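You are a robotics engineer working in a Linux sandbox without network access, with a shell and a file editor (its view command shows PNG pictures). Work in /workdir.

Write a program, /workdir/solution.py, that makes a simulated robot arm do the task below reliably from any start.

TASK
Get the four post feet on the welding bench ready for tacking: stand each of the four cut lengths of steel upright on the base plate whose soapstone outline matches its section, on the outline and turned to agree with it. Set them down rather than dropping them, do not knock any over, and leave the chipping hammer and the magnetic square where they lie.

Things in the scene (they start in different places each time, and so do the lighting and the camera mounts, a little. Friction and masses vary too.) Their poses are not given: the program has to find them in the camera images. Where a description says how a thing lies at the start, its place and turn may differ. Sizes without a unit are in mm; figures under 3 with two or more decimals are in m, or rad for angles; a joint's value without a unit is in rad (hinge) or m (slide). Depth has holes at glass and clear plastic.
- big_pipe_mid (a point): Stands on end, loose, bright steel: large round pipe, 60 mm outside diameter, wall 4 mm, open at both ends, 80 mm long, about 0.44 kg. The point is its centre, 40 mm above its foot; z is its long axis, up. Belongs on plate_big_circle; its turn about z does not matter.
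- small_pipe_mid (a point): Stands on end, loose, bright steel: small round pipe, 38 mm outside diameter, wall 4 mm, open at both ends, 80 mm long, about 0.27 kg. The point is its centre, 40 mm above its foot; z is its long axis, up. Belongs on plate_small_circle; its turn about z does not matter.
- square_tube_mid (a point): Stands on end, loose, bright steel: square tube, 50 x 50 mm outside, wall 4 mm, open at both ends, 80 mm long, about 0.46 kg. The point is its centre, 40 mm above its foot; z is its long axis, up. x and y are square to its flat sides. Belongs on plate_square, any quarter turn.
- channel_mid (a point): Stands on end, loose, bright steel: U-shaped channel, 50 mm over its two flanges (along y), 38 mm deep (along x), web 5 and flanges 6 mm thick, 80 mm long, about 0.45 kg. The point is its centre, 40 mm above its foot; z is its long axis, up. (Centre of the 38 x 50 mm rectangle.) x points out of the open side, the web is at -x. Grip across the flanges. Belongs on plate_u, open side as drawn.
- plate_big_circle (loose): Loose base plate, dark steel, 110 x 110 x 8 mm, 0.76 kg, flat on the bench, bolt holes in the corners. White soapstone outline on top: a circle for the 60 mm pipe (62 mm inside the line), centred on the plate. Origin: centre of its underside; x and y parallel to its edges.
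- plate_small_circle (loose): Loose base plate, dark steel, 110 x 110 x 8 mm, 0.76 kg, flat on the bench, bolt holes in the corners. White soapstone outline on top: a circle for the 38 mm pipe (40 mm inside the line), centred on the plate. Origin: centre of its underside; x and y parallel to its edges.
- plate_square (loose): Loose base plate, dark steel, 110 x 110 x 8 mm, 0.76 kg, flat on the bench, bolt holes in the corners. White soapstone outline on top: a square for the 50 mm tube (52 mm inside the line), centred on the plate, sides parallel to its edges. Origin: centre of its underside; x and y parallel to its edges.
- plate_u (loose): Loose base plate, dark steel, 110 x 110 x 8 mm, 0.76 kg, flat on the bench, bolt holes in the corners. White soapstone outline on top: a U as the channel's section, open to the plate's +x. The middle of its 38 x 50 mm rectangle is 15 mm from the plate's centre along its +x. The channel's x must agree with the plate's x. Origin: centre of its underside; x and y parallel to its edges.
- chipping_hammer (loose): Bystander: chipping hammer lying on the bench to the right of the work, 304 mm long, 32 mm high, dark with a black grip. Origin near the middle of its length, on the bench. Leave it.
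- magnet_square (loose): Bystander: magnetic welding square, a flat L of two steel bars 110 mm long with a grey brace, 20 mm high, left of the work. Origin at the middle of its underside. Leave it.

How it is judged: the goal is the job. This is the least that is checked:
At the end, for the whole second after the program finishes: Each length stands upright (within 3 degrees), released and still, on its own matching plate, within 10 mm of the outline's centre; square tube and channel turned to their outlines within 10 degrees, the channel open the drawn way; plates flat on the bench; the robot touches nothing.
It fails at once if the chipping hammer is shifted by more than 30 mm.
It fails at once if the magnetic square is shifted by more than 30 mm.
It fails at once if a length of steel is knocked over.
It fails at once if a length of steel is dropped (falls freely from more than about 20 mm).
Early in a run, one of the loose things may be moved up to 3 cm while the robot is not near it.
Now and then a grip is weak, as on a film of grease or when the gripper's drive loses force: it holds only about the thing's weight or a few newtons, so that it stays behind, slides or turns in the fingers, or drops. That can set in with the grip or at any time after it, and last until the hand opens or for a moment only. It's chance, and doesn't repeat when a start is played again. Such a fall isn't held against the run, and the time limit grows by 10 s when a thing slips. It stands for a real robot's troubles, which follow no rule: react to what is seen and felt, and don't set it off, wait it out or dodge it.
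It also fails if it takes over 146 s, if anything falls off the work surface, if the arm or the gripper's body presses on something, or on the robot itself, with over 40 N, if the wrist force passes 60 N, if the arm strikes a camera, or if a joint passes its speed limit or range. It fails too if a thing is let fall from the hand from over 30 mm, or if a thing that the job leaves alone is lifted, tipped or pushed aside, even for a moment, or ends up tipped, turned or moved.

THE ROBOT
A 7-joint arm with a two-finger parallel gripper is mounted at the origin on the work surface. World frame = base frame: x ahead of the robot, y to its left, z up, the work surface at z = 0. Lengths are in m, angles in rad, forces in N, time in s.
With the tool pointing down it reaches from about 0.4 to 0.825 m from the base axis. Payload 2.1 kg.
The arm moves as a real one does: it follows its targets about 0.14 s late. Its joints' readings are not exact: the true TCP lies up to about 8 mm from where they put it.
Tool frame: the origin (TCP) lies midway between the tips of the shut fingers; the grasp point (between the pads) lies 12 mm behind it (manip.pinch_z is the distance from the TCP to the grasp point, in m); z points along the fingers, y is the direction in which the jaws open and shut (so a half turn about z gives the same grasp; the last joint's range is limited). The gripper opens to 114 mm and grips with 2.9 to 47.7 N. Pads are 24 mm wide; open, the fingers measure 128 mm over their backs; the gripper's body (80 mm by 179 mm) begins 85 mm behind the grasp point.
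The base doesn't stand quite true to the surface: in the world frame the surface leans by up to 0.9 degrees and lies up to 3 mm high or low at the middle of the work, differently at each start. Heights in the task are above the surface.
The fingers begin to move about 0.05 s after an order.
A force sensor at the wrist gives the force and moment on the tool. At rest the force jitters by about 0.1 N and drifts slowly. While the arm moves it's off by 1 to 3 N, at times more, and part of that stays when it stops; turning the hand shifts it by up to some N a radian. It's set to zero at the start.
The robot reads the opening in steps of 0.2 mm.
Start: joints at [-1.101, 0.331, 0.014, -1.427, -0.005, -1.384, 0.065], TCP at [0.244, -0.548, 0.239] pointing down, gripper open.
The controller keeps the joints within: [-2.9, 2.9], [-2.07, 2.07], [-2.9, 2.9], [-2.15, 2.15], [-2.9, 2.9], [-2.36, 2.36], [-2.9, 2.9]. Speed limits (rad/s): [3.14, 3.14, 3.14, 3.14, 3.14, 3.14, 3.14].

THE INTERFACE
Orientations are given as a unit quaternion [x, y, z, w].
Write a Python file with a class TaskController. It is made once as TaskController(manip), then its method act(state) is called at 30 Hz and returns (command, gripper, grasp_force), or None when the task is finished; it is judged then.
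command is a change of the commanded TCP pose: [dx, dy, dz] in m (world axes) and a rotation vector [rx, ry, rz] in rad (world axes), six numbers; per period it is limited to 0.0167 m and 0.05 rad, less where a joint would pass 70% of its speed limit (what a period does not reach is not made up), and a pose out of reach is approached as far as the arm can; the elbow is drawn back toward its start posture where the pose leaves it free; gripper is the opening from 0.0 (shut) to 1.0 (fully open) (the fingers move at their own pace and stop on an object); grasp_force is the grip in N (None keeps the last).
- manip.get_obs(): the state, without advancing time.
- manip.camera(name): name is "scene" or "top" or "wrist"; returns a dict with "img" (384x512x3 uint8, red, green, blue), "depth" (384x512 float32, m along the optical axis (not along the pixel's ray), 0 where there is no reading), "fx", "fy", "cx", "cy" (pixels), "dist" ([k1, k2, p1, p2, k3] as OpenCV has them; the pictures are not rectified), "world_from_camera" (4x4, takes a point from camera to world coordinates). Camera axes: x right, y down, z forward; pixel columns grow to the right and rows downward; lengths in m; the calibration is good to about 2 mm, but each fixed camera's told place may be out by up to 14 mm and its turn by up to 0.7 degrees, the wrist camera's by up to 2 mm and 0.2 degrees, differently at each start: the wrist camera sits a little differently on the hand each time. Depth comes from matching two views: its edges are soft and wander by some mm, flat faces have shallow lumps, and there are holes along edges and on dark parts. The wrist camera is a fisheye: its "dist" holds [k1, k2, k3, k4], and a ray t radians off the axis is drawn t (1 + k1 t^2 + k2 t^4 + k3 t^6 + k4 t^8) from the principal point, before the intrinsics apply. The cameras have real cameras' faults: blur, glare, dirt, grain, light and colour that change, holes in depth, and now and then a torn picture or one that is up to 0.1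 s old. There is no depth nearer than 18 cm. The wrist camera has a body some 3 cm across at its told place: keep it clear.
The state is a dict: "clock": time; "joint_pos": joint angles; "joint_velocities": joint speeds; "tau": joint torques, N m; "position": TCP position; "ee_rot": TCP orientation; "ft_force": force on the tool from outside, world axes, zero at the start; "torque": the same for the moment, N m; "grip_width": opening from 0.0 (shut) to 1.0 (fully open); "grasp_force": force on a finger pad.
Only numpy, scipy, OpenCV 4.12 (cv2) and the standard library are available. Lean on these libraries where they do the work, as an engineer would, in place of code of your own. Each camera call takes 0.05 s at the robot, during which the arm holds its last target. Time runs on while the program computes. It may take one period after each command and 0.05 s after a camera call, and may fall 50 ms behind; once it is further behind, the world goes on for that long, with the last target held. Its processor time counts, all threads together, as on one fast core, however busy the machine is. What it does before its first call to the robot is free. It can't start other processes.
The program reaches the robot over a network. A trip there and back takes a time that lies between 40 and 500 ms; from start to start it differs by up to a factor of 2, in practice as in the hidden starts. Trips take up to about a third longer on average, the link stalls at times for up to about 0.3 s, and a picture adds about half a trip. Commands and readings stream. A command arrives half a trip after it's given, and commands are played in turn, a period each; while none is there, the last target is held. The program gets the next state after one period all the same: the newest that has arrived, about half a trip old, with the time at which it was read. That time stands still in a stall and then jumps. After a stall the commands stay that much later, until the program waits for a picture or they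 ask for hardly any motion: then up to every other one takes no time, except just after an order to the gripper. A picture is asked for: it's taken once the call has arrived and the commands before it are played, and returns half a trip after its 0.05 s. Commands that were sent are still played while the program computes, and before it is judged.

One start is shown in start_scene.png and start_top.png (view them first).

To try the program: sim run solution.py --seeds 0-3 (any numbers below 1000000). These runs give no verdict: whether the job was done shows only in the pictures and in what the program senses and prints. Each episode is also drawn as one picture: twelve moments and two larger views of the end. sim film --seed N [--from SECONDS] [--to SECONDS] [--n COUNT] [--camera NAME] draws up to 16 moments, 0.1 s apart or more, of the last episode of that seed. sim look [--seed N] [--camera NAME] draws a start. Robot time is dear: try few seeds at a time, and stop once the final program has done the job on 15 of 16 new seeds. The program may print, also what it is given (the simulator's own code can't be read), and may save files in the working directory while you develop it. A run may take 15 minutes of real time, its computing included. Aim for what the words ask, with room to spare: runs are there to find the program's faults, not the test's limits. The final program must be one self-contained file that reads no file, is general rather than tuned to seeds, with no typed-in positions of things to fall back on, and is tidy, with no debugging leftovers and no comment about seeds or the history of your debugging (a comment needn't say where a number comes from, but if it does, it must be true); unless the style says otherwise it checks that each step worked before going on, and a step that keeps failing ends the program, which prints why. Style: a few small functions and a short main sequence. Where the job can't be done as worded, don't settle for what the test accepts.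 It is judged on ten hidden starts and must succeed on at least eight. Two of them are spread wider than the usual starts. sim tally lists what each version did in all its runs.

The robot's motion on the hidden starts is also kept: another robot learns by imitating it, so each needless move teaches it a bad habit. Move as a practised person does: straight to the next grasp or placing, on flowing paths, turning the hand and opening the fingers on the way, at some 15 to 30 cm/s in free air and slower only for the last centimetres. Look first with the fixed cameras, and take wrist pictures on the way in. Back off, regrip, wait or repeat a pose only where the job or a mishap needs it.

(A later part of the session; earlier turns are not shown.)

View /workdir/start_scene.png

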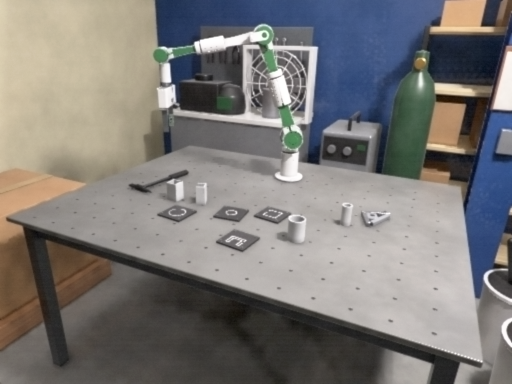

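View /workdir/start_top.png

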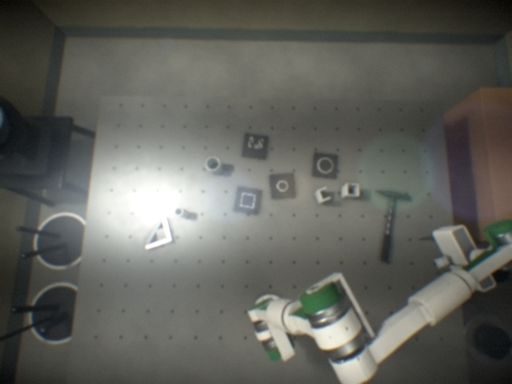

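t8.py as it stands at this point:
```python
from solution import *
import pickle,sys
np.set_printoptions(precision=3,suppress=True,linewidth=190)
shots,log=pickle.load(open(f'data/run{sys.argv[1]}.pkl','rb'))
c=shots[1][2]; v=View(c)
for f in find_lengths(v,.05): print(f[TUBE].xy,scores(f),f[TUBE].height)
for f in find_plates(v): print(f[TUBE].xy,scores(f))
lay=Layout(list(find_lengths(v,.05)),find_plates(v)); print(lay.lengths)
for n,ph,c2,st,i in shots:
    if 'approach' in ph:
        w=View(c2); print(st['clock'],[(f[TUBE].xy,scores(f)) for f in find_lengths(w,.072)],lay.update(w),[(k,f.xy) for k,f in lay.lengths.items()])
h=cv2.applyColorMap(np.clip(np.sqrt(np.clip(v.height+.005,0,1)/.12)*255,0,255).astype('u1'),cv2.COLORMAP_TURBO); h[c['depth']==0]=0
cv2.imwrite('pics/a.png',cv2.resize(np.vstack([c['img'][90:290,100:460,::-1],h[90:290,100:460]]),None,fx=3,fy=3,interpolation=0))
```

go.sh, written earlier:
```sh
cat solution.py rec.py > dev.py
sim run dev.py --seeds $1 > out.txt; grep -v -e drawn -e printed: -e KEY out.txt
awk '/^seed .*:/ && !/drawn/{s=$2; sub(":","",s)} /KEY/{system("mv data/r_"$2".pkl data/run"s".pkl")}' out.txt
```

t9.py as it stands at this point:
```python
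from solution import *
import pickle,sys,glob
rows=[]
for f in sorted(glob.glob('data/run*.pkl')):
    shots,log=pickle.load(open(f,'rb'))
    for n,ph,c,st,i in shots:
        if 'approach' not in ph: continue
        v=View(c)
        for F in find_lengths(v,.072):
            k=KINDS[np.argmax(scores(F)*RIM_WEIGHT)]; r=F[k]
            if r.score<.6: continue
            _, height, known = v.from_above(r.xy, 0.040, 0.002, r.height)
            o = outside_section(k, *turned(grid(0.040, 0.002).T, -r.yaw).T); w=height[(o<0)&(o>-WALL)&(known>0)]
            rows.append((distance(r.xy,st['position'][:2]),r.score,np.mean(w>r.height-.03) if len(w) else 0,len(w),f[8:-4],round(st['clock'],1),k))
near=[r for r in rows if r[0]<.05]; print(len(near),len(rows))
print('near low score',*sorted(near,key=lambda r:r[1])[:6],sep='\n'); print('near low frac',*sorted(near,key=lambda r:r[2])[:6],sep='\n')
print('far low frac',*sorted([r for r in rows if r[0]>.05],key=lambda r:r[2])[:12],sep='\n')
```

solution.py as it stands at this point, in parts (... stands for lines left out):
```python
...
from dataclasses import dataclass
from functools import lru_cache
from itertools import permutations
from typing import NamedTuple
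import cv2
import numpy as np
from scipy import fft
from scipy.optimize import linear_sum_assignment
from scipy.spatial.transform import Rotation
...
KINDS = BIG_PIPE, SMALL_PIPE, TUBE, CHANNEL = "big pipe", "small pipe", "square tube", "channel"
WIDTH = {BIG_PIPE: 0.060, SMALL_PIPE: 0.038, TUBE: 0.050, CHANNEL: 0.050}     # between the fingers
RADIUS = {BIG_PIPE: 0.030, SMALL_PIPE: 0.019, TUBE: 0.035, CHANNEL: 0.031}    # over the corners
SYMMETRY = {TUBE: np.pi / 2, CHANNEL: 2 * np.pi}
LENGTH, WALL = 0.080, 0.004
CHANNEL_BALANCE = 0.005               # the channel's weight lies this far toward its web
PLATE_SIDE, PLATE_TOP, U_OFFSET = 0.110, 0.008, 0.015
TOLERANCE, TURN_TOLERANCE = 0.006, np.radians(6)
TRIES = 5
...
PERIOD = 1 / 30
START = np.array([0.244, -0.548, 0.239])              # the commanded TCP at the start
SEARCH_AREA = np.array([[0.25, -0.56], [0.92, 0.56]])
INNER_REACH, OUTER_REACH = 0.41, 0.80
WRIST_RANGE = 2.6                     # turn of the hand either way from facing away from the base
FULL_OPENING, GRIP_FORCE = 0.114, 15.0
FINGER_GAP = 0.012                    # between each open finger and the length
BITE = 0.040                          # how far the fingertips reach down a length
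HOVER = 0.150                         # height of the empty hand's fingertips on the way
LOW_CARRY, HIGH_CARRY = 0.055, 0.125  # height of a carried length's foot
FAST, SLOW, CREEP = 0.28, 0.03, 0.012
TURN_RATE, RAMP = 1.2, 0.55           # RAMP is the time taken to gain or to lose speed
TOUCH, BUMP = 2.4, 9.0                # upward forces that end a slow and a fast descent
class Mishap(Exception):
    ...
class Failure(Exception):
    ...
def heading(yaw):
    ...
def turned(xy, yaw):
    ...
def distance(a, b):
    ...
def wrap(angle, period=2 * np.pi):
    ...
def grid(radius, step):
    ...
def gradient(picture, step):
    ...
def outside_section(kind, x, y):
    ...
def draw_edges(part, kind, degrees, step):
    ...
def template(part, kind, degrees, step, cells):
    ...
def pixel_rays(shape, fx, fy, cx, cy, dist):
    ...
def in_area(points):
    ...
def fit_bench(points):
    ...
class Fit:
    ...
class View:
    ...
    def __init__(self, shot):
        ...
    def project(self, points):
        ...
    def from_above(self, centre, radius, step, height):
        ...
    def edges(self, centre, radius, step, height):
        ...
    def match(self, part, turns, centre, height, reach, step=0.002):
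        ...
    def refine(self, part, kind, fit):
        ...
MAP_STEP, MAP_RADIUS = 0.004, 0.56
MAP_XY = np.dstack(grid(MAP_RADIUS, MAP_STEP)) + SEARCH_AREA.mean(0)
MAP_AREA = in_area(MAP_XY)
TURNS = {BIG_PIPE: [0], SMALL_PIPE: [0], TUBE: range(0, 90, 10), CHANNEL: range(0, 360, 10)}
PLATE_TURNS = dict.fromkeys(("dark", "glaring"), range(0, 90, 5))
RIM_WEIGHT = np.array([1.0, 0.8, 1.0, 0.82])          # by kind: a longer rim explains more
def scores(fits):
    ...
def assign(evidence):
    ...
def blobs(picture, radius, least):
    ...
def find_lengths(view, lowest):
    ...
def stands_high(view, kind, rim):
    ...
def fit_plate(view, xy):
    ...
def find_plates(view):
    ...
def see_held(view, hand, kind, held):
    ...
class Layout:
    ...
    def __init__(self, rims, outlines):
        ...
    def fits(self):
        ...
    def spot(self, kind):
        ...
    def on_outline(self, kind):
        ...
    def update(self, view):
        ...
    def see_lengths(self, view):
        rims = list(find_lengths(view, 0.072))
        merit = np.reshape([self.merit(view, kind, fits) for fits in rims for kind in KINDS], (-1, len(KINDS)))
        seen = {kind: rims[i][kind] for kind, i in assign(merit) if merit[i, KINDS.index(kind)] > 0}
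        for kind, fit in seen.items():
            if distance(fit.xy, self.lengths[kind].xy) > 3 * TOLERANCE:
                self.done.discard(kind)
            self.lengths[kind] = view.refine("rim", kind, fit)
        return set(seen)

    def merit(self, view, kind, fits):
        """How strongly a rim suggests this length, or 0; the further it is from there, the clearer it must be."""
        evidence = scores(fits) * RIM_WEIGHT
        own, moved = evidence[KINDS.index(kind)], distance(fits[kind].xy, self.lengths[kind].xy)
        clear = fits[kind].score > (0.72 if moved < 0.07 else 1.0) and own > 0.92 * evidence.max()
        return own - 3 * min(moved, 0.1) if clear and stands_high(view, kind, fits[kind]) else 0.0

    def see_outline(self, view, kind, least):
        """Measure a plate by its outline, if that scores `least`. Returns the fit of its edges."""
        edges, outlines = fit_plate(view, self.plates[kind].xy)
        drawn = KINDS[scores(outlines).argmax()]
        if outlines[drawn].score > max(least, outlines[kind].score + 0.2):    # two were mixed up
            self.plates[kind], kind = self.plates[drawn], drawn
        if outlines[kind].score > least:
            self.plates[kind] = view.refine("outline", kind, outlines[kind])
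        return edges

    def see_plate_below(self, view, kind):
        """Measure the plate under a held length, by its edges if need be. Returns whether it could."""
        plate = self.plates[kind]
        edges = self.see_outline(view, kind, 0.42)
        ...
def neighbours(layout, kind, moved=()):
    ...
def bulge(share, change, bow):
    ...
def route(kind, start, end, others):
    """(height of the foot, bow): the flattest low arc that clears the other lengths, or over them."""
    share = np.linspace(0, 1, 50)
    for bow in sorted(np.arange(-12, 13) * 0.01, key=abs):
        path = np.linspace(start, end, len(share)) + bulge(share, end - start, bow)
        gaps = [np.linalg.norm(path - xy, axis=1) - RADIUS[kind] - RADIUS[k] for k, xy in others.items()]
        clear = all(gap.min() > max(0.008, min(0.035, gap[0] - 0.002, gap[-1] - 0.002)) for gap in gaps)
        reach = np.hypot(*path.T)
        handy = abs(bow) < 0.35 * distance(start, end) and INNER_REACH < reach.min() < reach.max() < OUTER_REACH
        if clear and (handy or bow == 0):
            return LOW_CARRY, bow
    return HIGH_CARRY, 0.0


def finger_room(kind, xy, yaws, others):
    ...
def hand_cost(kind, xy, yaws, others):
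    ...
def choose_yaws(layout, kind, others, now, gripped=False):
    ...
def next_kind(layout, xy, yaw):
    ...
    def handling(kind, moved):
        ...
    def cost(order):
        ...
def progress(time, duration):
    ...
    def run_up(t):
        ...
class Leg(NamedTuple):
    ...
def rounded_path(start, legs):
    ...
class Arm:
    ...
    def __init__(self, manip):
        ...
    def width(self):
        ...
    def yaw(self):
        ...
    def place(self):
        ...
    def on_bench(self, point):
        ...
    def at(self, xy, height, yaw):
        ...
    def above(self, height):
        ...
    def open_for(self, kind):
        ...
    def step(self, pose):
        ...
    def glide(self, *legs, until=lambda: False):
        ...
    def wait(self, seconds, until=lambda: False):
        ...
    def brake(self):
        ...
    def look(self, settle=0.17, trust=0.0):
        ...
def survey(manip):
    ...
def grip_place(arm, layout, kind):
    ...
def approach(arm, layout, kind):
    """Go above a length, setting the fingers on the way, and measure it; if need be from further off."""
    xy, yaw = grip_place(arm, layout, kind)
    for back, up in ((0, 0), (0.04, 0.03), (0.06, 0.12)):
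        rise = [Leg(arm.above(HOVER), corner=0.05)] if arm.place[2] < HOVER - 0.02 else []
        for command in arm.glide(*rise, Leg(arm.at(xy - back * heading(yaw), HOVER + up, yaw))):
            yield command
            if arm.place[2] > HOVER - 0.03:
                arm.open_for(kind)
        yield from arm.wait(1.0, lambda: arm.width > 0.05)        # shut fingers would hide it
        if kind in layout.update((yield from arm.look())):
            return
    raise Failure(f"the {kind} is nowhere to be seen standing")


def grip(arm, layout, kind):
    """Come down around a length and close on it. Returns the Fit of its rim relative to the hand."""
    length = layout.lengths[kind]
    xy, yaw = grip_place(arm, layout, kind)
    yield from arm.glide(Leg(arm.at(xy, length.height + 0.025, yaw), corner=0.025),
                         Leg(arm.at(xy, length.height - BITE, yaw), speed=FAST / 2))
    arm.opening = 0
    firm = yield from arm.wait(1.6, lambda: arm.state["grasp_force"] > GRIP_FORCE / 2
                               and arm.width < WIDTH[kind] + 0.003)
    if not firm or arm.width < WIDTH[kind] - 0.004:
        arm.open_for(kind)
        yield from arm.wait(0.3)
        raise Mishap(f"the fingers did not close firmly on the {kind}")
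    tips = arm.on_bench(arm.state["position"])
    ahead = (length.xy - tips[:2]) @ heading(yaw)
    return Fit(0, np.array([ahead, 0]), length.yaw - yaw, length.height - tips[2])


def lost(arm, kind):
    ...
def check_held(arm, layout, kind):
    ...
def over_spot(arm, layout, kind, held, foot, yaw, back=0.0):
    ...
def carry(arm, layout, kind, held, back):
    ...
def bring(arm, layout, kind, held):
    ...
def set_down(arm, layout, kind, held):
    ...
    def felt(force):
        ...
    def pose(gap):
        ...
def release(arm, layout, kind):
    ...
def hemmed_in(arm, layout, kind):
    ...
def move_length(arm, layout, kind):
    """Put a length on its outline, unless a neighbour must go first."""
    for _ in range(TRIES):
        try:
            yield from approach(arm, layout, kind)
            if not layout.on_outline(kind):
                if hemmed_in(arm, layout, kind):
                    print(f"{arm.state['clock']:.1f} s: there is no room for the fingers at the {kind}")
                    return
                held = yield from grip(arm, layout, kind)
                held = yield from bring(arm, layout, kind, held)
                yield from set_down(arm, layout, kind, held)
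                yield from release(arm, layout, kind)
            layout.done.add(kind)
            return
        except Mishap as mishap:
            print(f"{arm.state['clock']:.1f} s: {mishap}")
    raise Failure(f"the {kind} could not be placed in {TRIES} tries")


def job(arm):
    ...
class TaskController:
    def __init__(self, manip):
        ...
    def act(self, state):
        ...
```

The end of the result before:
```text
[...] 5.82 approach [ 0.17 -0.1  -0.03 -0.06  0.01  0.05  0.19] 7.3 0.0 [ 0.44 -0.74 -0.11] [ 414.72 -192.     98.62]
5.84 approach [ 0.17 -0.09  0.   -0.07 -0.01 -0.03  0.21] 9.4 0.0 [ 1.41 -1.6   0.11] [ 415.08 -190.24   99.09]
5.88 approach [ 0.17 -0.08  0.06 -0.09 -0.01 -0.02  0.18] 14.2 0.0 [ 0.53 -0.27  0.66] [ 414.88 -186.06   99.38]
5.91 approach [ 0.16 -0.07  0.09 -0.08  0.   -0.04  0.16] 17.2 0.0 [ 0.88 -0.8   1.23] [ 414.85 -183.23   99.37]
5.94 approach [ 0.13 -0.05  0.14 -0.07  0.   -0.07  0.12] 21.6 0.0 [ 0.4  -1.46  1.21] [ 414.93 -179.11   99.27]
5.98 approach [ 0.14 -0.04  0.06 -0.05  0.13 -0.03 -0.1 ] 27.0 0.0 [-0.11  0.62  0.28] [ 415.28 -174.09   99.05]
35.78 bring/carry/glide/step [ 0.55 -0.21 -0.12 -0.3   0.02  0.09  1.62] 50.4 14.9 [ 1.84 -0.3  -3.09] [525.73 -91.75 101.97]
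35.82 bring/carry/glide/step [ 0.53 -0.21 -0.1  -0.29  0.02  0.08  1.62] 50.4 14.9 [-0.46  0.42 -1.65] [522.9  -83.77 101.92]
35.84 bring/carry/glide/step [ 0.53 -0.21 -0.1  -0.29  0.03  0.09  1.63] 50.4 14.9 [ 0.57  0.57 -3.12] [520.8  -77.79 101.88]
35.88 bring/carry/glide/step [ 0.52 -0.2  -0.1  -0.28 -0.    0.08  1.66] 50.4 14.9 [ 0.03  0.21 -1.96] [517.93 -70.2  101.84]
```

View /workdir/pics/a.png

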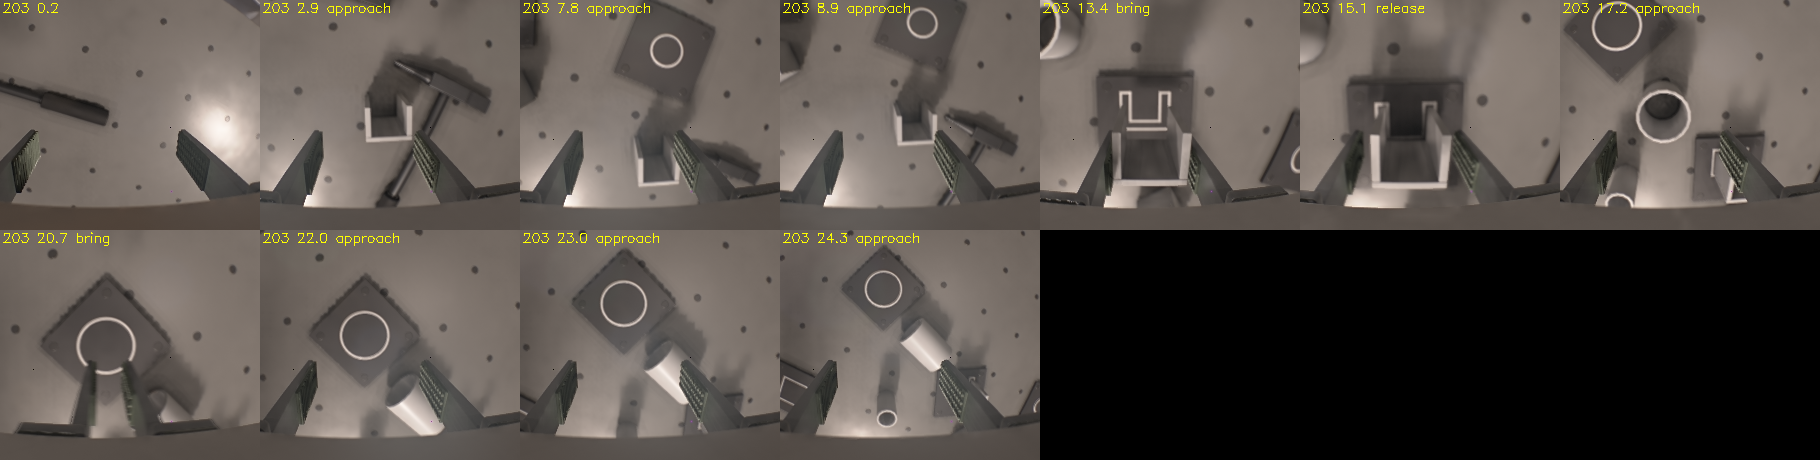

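```bash
cd /workdir; sed -i 's/0.114, 15.0/0.114, 13.0/; s/yaw), corner=0.025),/yaw), corner=0.035),/' solution.py
python3 - <<'E'
s=open('/workdir/solution.py').read()
def rep(a,b):
    global s
    assert s.count(a)==1,(a,s.count(a)); s=s.replace(a,b)
rep('"""How strongly a rim suggests this length, or 0; the further it is from there, the clearer it must be."""','"""How strongly a rim suggests this length, or 0. Far from its last place it must be clearer."""')
rep("        merit = np.reshape([self.merit(view, kind, fits) for fits in rims for kind in KINDS], (-1, len(KINDS)))","        merit = np.array([self.merit(view, k, fits) for fits in rims for k in KINDS]).reshape(-1, len(KINDS))")
rep('''        handy = abs(bow) < 0.35 * distance(start, end) and INNER_REACH < reach.min() < reach.max() < OUTER_REACH
        if clear and (handy or bow == 0):''','''        reachable = INNER_REACH < reach.min() and reach.max() < OUTER_REACH
        if clear and (bow == 0 or reachable and abs(bow) < 0.35 * distance(start, end)):''')
open('/workdir/solution.py','w').write(s)
E
awk 'length>112' solution.py; grep -n -i -e dbg -e seed solution.py; wc -l solution.py; sim run solution.py --seeds 5000-5007
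```

```text
768 solution.py
seed 5000: ran (39.96 s, 0.09 s of it while the program computed)
  peaks (forces smoothed over 0.04 s; joint_speed as a share of its limit): {'wrist_N': 6.93, 'joint_speed': 0.38}
  printed:
    all four lengths stand on their outlines
seed 5001: ran (35.78 s, 0.13 s of it while the program computed)
  peaks (forces smoothed over 0.04 s; joint_speed as a share of its limit): {'wrist_N': 9.56, 'joint_speed': 0.22}
  printed:
    all four lengths stand on their outlines
seed 5002: ran (39.37 s, 0.15 s of it while the program computed)
  peaks (forces smoothed over 0.04 s; joint_speed as a share of its limit): {'wrist_N': 10.09, 'joint_speed': 0.31}
  printed:
    all four lengths stand on their outlines
seed 5003: ran (45.96 s, 0.15 s of it while the program computed)
  peaks (forces smoothed over 0.04 s; joint_speed as a share of its limit): {'wrist_N': 9.83, 'joint_speed': 0.3}
  printed:
    22.5 s: the square tube slipped out of the fingers
    26.4 s: the square tube slipped out of the fingers
    all four lengths stand on their outlines
seed 5004: ran (43.35 s, 0.18 s of it while the program computed)
  peaks (forces smoothed over 0.04 s; joint_speed as a share of its limit): {'wrist_N': 9.57, 'joint_speed': 0.32}
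  printed:
    14.6 s: the square tube slipped out of the fingers
    all four lengths stand on their outlines
seed 5005: ran (39.15 s, 0.11 s of it while the program computed)
  peaks (forces smoothed over 0.04 s; joint_speed as a share of its limit): {'wrist_N': 9.67, 'joint_speed': 0.35}
  printed:
    all four lengths stand on their outlines
seed 5006: ran (35.63 s, 0.13 s of it while the program computed)
  peaks (forces smoothed over 0.04 s; joint_speed as a share of its limit): {'wrist_N': 8.23, 'joint_speed': 0.5}
  printed:
    all four lengths stand on their outlines
seed 5007: ran (39.91 s, 0.13 s of it while the program computed)
  peaks (forces smoothed over 0.04 s; joint_speed as a share of its limit): {'wrist_N': 8.45, 'joint_speed': 0.43}
  printed:
    all four lengths stand on their outlines
seed 5000 drawn, picture: /workdir/pics/film_64_5000.png
seed 5001 drawn, picture: /workdir/pics/film_64_5001.png
seed 5002 drawn, picture: /workdir/pics/film_64_5002.png
seed 5003 drawn, picture: /workdir/pics/film_64_5003.png
seed 5004 drawn, picture: /workdir/pics/film_64_5004.png
seed 5005 drawn, picture: /workdir/pics/film_64_5005.png
seed 5006 drawn, picture: /workdir/pics/film_64_5006.png
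seed 5007 drawn, picture: /workdir/pics/film_64_5007.png
8 run
```

```bash
cd /workdir; sim run solution.py --seeds 5008-5015 | grep -v -e drawn -e printed; python3 - <<'E'
import cv2,glob,numpy as np
T=[]
for s in range(5000,5016):
    im=cv2.imread(glob.glob(f'pics/film_*_{s}.png')[0]); t=im[675:,:][:330]
    t=np.hstack([t[:,100:500],cv2.resize(im[675+70:675+290,600+170:600+470],(450,330),interpolation=cv2.INTER_CUBIC)]); cv2.putText(t,str(s),(5,20),0,.7,(0,255,255),2); T.append(t)
for n,i in (('a',0),('b',8)): cv2.imwrite(f'pics/{n}.png',np.vstack([np.hstack(T[j:j+2]) for j in range(i,i+8,2)]))
E
```

View /workdir/pics/a.png

View /workdir/pics/b.png

```text
seed 5008: ran (36.18 s, 0.11 s of it while the program computed)
  peaks (forces smoothed over 0.04 s; joint_speed as a share of its limit): {'wrist_N': 10.64, 'joint_speed': 0.44}
    all four lengths stand on their outlines
seed 5009: ran (35.12 s, 0.11 s of it while the program computed)
  peaks (forces smoothed over 0.04 s; joint_speed as a share of its limit): {'wrist_N': 10.05, 'joint_speed': 0.24}
    all four lengths stand on their outlines
seed 5010: ran (33.87 s, 0.08 s of it while the program computed)
  peaks (forces smoothed over 0.04 s; joint_speed as a share of its limit): {'wrist_N': 8.79, 'joint_speed': 0.39}
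    all four lengths stand on their outlines
seed 5011: ran (39.29 s, 0.1 s of it while the program computed)
  peaks (forces smoothed over 0.04 s; joint_speed as a share of its limit): {'wrist_N': 11.32, 'joint_speed': 0.21}
    all four lengths stand on their outlines
seed 5012: ran (34.63 s, 0.17 s of it while the program computed)
  peaks (forces smoothed over 0.04 s; joint_speed as a share of its limit): {'wrist_N': 10.44, 'joint_speed': 0.25}
    all four lengths stand on their outlines
seed 5013: ran (24.42 s, 0.14 s of it while the program computed)
  peaks (forces smoothed over 0.04 s; joint_speed as a share of its limit): {'wrist_N': 8.59, 'joint_speed': 0.28}
    20.1 s: there is no room for the fingers at the square tube
    21.0 s: there is no room for the fingers at the square tube
    21.5 s: there is no room for the fingers at the square tube
    22.0 s: there is no room for the fingers at the square tube
    22.5 s: there is no room for the fingers at the square tube
    23.0 s: there is no room for the fingers at the square tube
    giving up: not placed: square tube, channel
seed 5014: ran (36.92 s, 0.12 s of it while the program computed)
  peaks (forces smoothed over 0.04 s; joint_speed as a share of its limit): {'wrist_N': 7.38, 'joint_speed': 0.43}
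    all four lengths stand on their outlines
seed 5015: ran (43.58 s, 0.09 s of it while the program computed)
  peaks (forces smoothed over 0.04 s; joint_speed as a share of its limit): {'wrist_N': 21.8, 'joint_speed': 0.35}
    all four lengths stand on their outlines
8 run
```

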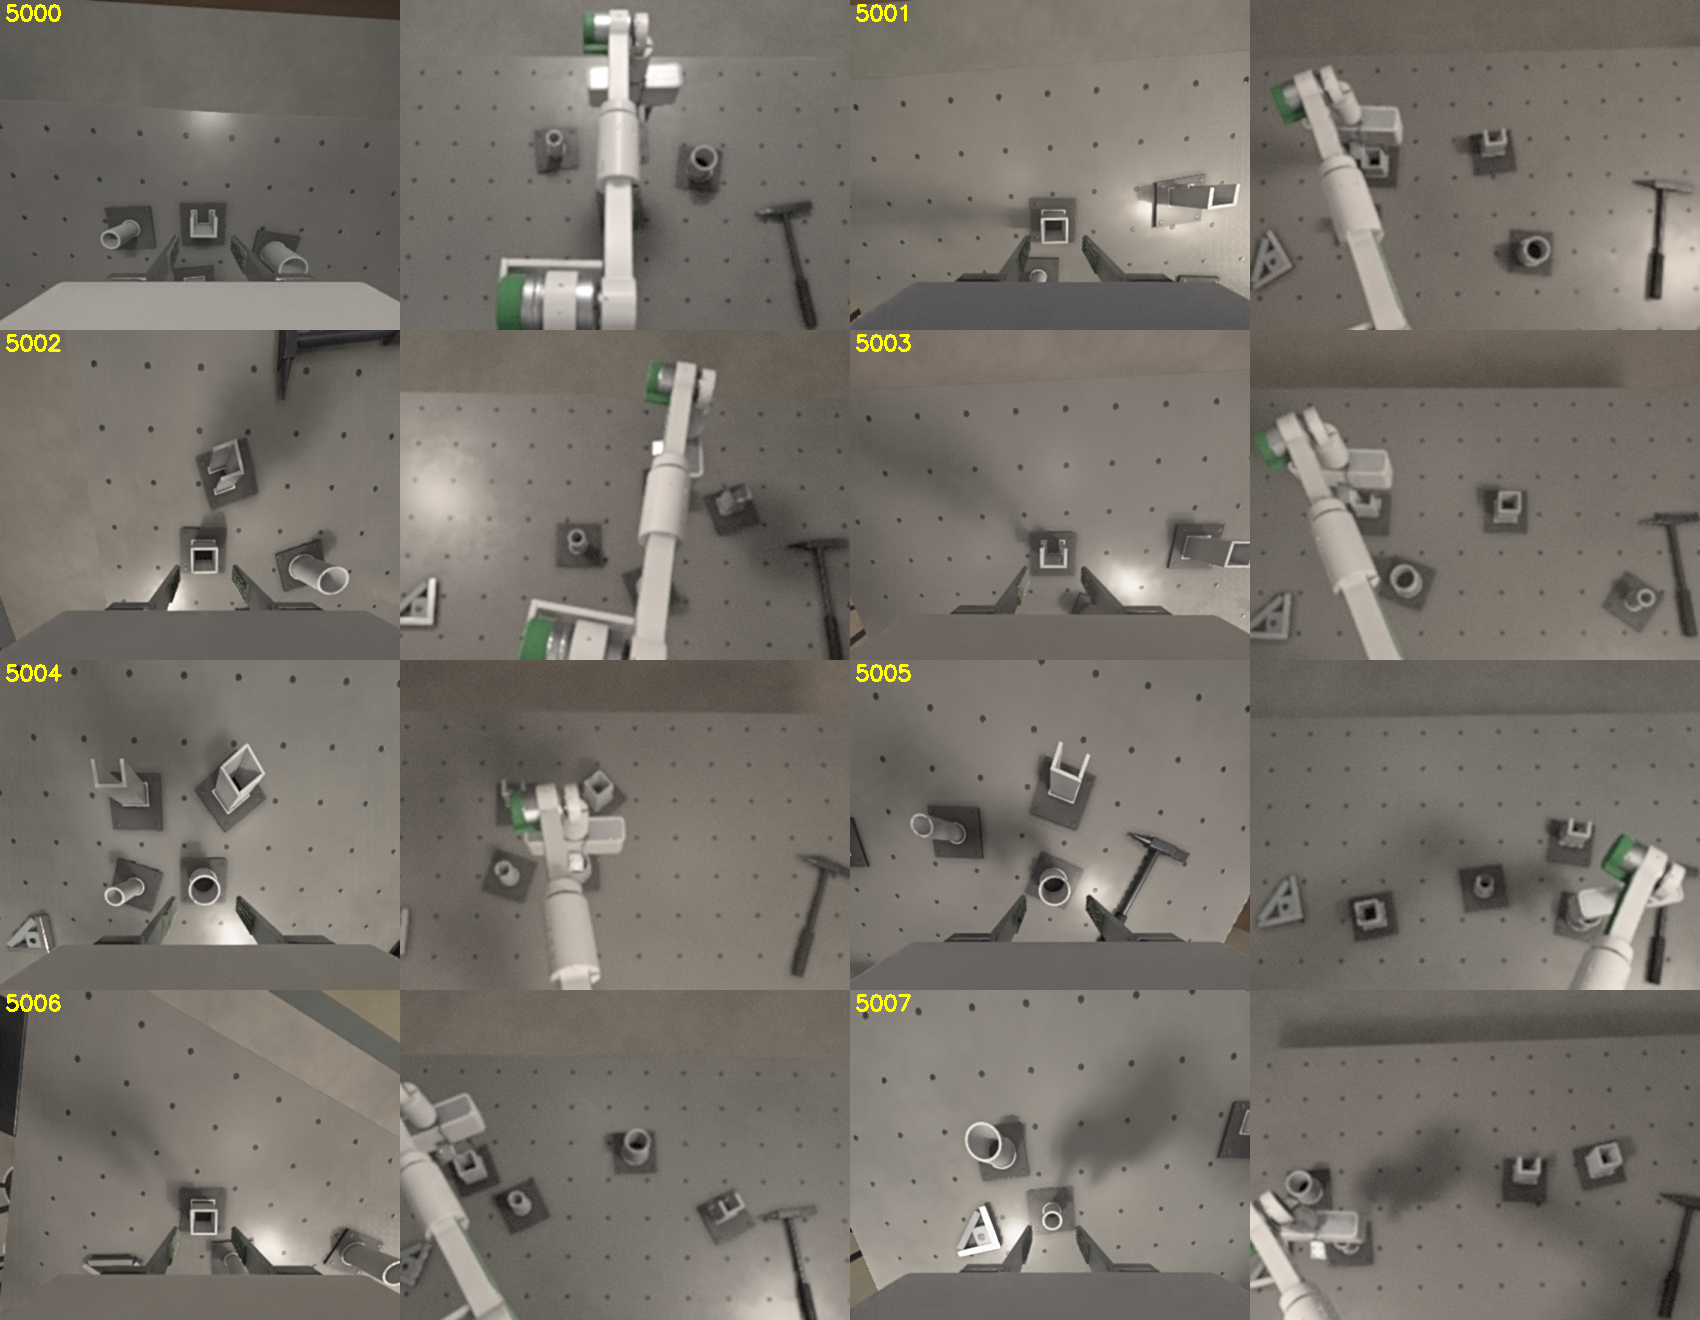

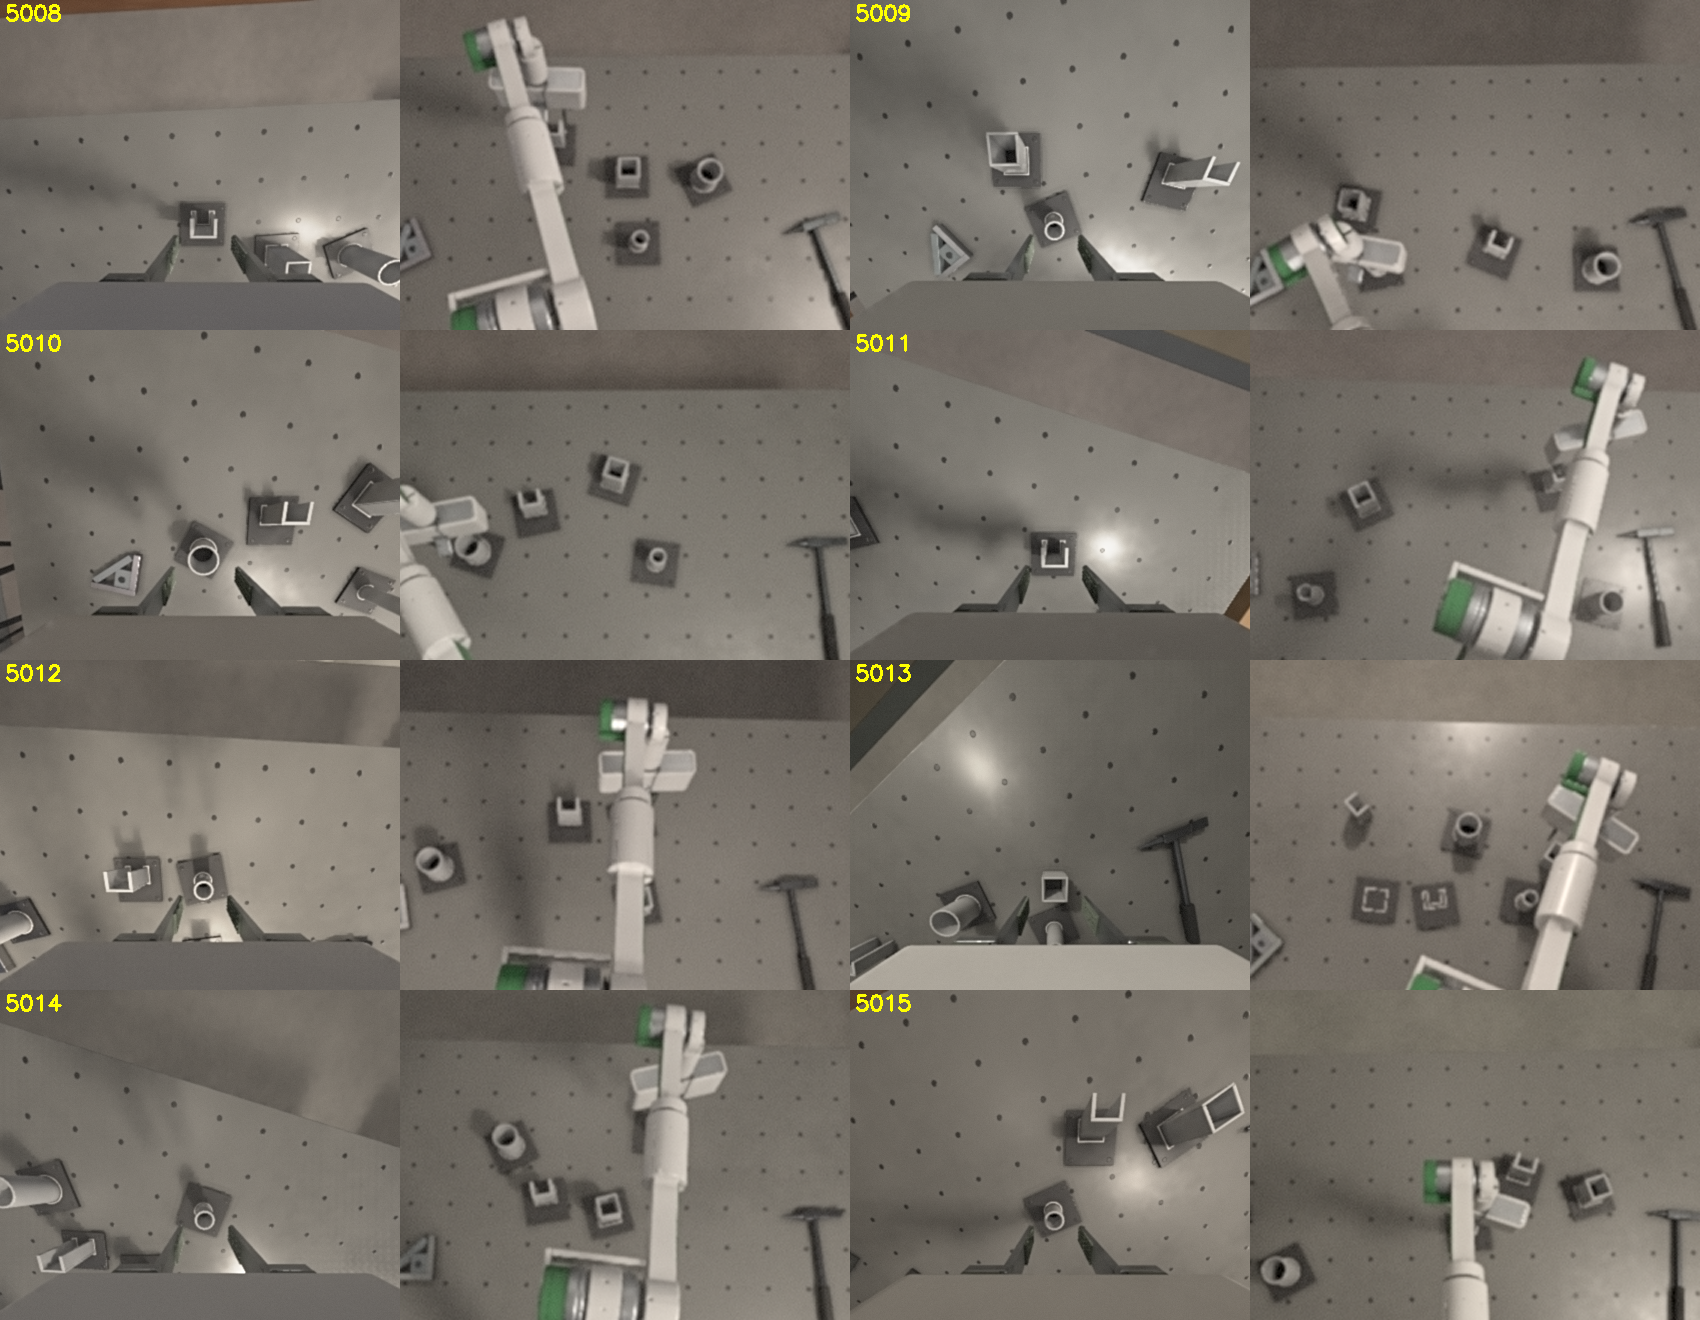

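```bash
cd /workdir; sh go.sh 5013; python3 t8.py 5013 | sed 's/array//g' | cut -c1-900
```

```text
seed 5013: ran (24.47 s, 0.28 s of it while the program computed)
  peaks (forces smoothed over 0.04 s; joint_speed as a share of its limit): {'wrist_N': 7.76, 'joint_speed': 0.27}
      big pipe held 0.41 [-1.9  3. ] 40->40
          placed 0.54 plate 0.45 miss 1.0 tw 0 t 9.4
      small pipe held 0.41 [-1.   2.6] 40->40
          placed 0.59 plate 0.59 miss 1.0 tw 0 t 18.0
    20.0 s: there is no room for the fingers at the square tube
    20.9 s: there is no room for the fingers at the square tube
    21.4 s: there is no room for the fingers at the square tube
    22.0 s: there is no room for the fingers at the square tube
    22.5 s: there is no room for the fingers at the square tube
    23.0 s: there is no room for the fingers at the square tube
    giving up: not placed: square tube, channel
1 run
[ 0.617 -0.354] [0.677 0.258 0.527 0.605] 0.08
[ 0.573 -0.274] [0.392 0.273 0.538 0.654] 0.08
[0.699 0.212] [0.342 0.408 0.534 0.932] 0.08
[0.669 0.128] [0.164 0.523 0.186 0.344] 0.08
[0.469 0.172] [0.264 0.176 0.509 0.164]
[0.487 0.02 ] [0.098 0.117 0.129 0.281]
[ 0.457 -0.21 ] [0.132 0.561 0.115 0.094]
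[ 0.645 -0.056] [0.45  0.125 0.218 0.069]
{'big pipe': Fit(score=0.6774383783340454, xy=([ 0.619, -0.356]), yaw=np.float64(0.0), height=0.08), 'square tube': Fit(score=0.5384929776191711, xy=([ 0.573, -0.274]), yaw=np.float64(0.8726646259971648), height=0.08), 'channel': Fit(score=0.9321247339248657, xy=([0.693, 0.218]), yaw=np.float64(5.410520681182422), height=0.08), 'small pipe': Fit(score=0.5233110189437866, xy=([0.663, 0.118]), yaw=np.float64(0.0), height=0.08)}
3.225 [(([ 0.619, -0.35 ]), ([1.407, 0.375, 0.517, 0.79 ])), (([ 0.569, -0.268]), ([0.297, 0.387, 0.569, 0.876]))] {'big pipe'} [('big pipe', ([ 0.615, -0.348])), ('square tube', ([ 0.573, -0.274])), ('channel', ([0.693, 0.218])), ('small pipe', ([0.663, 0.118]))]
11.55 [(([ 0.639, -0.038]), ([1.277, 0.361, 0.539, 0.723])), (([ 0.571, -0.26 ]), ([0.268, 0.344, 0.583, 1.008])), (([0.663, 0.144]), ([0.332, 1.423, 0.344, 0.532])), (([0.689, 0.228]), ([0.282, 0.403, 0.324, 0.588]))] {'channel', 'big pipe', 'small pipe'} [('big pipe', ([ 0.638, -0.041])), ('square tube', ([ 0.573, -0.274])), ('channel', ([ 0.565, -0.256])), ('small pipe', ([0.656, 0.135]))]
19.975 [(([ 0.569, -0.266]), ([0.386, 0.476, 1.334, 1.336])), (([ 0.639, -0.048]), ([0.634, 0.364, 0.36 , 0.58 ]))] {'square tube'} [('big pipe', ([ 0.638, -0.041])), ('square tube', ([ 0.568, -0.265])), ('channel', ([ 0.565, -0.256])), ('small pipe', ([0.656, 0.135]))]
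20.9333 [(([ 0.569, -0.266]), ([0.428, 0.501, 1.363, 1.359])), (([ 0.637, -0.048]), ([1.069, 0.373, 0.462, 0.706]))] {'square tube', 'big pipe'} [('big pipe', ([ 0.636, -0.046])), ('square tube', ([ 0.568, -0.265])), ('channel', ([ 0.565, -0.256])), ('small pipe', ([0.656, 0.135]))]
21.45 [(([ 0.569, -0.266]), ([0.432, 0.524, 1.354, 1.376])), (([ 0.637, -0.048]), ([1.094, 0.414, 0.438, 0.761]))] {'square tube', 'big pipe'} [('big pipe', ([ 0.636, -0.045])), ('square tube', ([ 0.568, -0.265])), ('channel', ([ 0.565, -0.256])), ('small pipe', ([0.656, 0.135]))]
22.0167 [(([ 0.569, -0.266]), ([0.454, 0.504, 1.304, 1.373])), (([ 0.639, -0.05 ]), ([1.096, 0.409, 0.435, 0.76 ]))] {'square tube', 'big pipe'} [('big pipe', ([ 0.635, -0.045])), ('square tube', ([ 0.568, -0.265])), ('channel', ([ 0.565, -0.256])), ('small pipe', ([0.656, 0.135]))]
22.525 [(([ 0.569, -0.266]), ([0.417, 0.52 , 1.357, 1.371])), (([ 0.639, -0.05 ]), ([1.087, 0.424, 0.462, 0.789]))] {'square tube', 'big pipe'} [('big pipe', ([ 0.636, -0.045])), ('square tube', ([ 0.568, -0.265])), ('channel', ([ 0.565, -0.256])), ('small pipe', ([0.656, 0.135]))]
23.0333 [(([ 0.569, -0.266]), ([0.448, 0.524, 1.356, 1.383])), (([ 0.637, -0.048]), ([1.091, 0.416, 0.439, 0.755]))] {'square tube', 'big pipe'} [('big pipe', ([ 0.635, -0.046])), ('square tube', ([ 0.568, -0.265])), ('channel', ([ 0.565, -0.256])), ('small pipe', ([0.656, 0.135]))]
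```

```bash
cd /workdir; python3 - <<'E'
s=open('solution.py').read()
def rep(a,b):
    global s
    assert s.count(a)==1,(a,s.count(a)); s=s.replace(a,b)
a=s.index("        for kind, fit in seen.items():"); b=s.index("    def see_outline(")
s=s[:a]+'''        for kind, fit in seen.items():
            other = self.nearest(fit.xy)
            if other not in seen and distance(fit.xy, self.lengths[other].xy) < 0.04:     # two were mixed up
                self.lengths[other] = self.lengths[kind]
            if distance(fit.xy, self.lengths[kind].xy) > 3 * TOLERANCE:
                self.done.discard(kind)
            self.lengths[kind] = view.refine("rim", kind, fit)
        return set(seen)

    def nearest(self, xy):
        return min(KINDS, key=lambda kind: distance(xy, self.lengths[kind].xy))

    def merit(self, view, kind, fits):
        """How strongly a rim suggests this length, or 0.

        Seen aslant, the tube can pass for the channel; so only a view from above overrules the place.
        """
        fit, evidence = fits[kind], scores(fits) * RIM_WEIGHT
        own, moved = evidence[KINDS.index(kind)], distance(fit.xy, self.lengths[kind].xy)
        clear = fit.score > (0.72 if moved < 0.07 else 1.0) and own > 0.92 * evidence.max()
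        expected = self.nearest(fit.xy) == kind
        from_above = distance(fit.xy, view.camera[:2, 3]) < 0.12 and fit.score > 1.1
        if clear and (expected or from_above) and stands_high(view, kind, fit):
            return own - 3 * min(moved, 0.1)
        return 0.0

'''+s[b:]
rep('''                    print(f"{arm.state['clock']:.1f} s: there is no room for the fingers at the {kind}")
                    return
''','''                    if next_kind(layout, arm.place[:2], arm.yaw) == kind:
                        raise Failure(f"there is no room for the fingers at the {kind}")
                    return
''')
open('solution.py','w').write(s)
E
cat > t11.py <<'E'
# replay: do beliefs ever jump, and is the length under the hand always recognised?
from solution import *
import pickle,glob
n=bad=0
for f in sorted(glob.glob('data/run*.pkl')):
    shots,log=pickle.load(open(f,'rb')); top=[s for s in shots if s[0]=='top'][0][2]; v=View(top); L=Layout(list(find_lengths(v,.05)),find_plates(v)); k=None
    for j,(nm,ph,c,st,i) in enumerate(shots):
        if 'approach' in ph:
            b={q:x.xy.copy() for q,x in L.lengths.items()}; seen=L.update(View(c)); k=L.nearest(st['position'][:2]); n+=1
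            J={q:round(distance(b[q],L.lengths[q].xy)*1e3) for q in KINDS if distance(b[q],L.lengths[q].xy)>.045}
            if J or k not in seen: print(f,round(st['clock'],1),k,k in seen,J)
        elif ('release' in ph or 'set_down' in ph) and k: L.lengths[k].xy=L.spot(k); L.done.add(k)
print(n)
E
python3 t11.py
cat > inj3.py <<'E'

_sv=survey
def survey(m):
    L=_sv(m); L.lengths[CHANNEL],L.lengths[TUBE]=L.lengths[TUBE],L.lengths[CHANNEL]; return L
E
python3 - <<'E'
s=open('/workdir/solution.py').read()
a='''    xy, yaw = grip_place(arm, layout, kind)
    for back, up in ((0, 0), (0.04, 0.03), (0.06, 0.12)):
'''
assert a in s
s=s.replace(a,'''    for back, up in ((0, 0), (0.04, 0.03), (0.06, 0.12)):
        xy, yaw = grip_place(arm, layout, kind)
''')
open('/workdir/solution.py','w').write(s)
E
sh go.sh 5013; sh go.sh 5014 inj3.py
```

```text
data/run200.pkl 9.3 channel True {'channel': 57}
data/run200.pkl 24.4 big pipe True {'big pipe': 60}
data/run200.pkl 40.0 square tube False {}
data/run201.pkl 8.6 square tube True {'square tube': 71}
data/run201.pkl 22.5 small pipe True {'small pipe': 66}
data/run201.pkl 37.3 big pipe True {'big pipe': 62}
data/run202.pkl 9.0 big pipe False {}
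data/run202.pkl 10.1 channel True {'channel': 77}
data/run202.pkl 31.9 small pipe False {}
data/run202.pkl 32.9 small pipe True {'small pipe': 60}
data/run202.pkl 47.2 square tube True {'square tube': 58}
data/run203.pkl 7.8 channel False {}
data/run203.pkl 8.9 channel True {'channel': 76}
data/run203.pkl 22.0 big pipe False {}
data/run203.pkl 23.0 big pipe False {}
data/run203.pkl 24.3 big pipe False {}
160
seed 5013: ran (42.12 s, 0.26 s of it while the program computed)
  peaks (forces smoothed over 0.04 s; joint_speed as a share of its limit): {'wrist_N': 24.2, 'joint_speed': 0.39}
      big pipe held 0.40 [-1.9  3. ] 40->40
          placed 0.53 plate 0.45 miss 1.0 tw 0 t 9.6
      small pipe held 0.44 [0.3 3.1] 40->40
          placed 0.58 plate 0.61 miss 0.0 tw 0 t 18.6
    23.2 s: the square tube slipped out of the fingers
      square tube held 0.73 [-0.2  2. ] 40->40
          placed 0.86 plate 0.47 miss 1.0 tw -1 t 31.2
      channel held 0.74 [0.2 1. ] 40->40
          placed 0.90 plate 0.72 miss 1.4 tw -2 t 39.7
    all four lengths stand on their outlines
1 run
seed 5014: ran (39.25 s, 0.27 s of it while the program computed)
  peaks (forces smoothed over 0.04 s; joint_speed as a share of its limit): {'wrist_N': 7.86, 'joint_speed': 0.43}
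      big pipe held 0.42 [-1.3 -0.5] 40->40
          placed 0.54 plate 0.71 miss 0.0 tw 0 t 9.8
      channel held 0.86 [-0.8  1.2] 40->38
          placed 0.93 plate 0.76 miss 2.0 tw 0 t 21.0
      square tube held 0.77 [-0.7  1.2] 40->40
          placed 0.92 plate 0.88 miss 0.0 tw -1 t 28.9
      small pipe held 0.85 [-0.7  1.2] 40->40
          placed 0.89 plate 0.63 miss 1.0 tw 0 t 36.9
    all four lengths stand on their outlines
1 run
```

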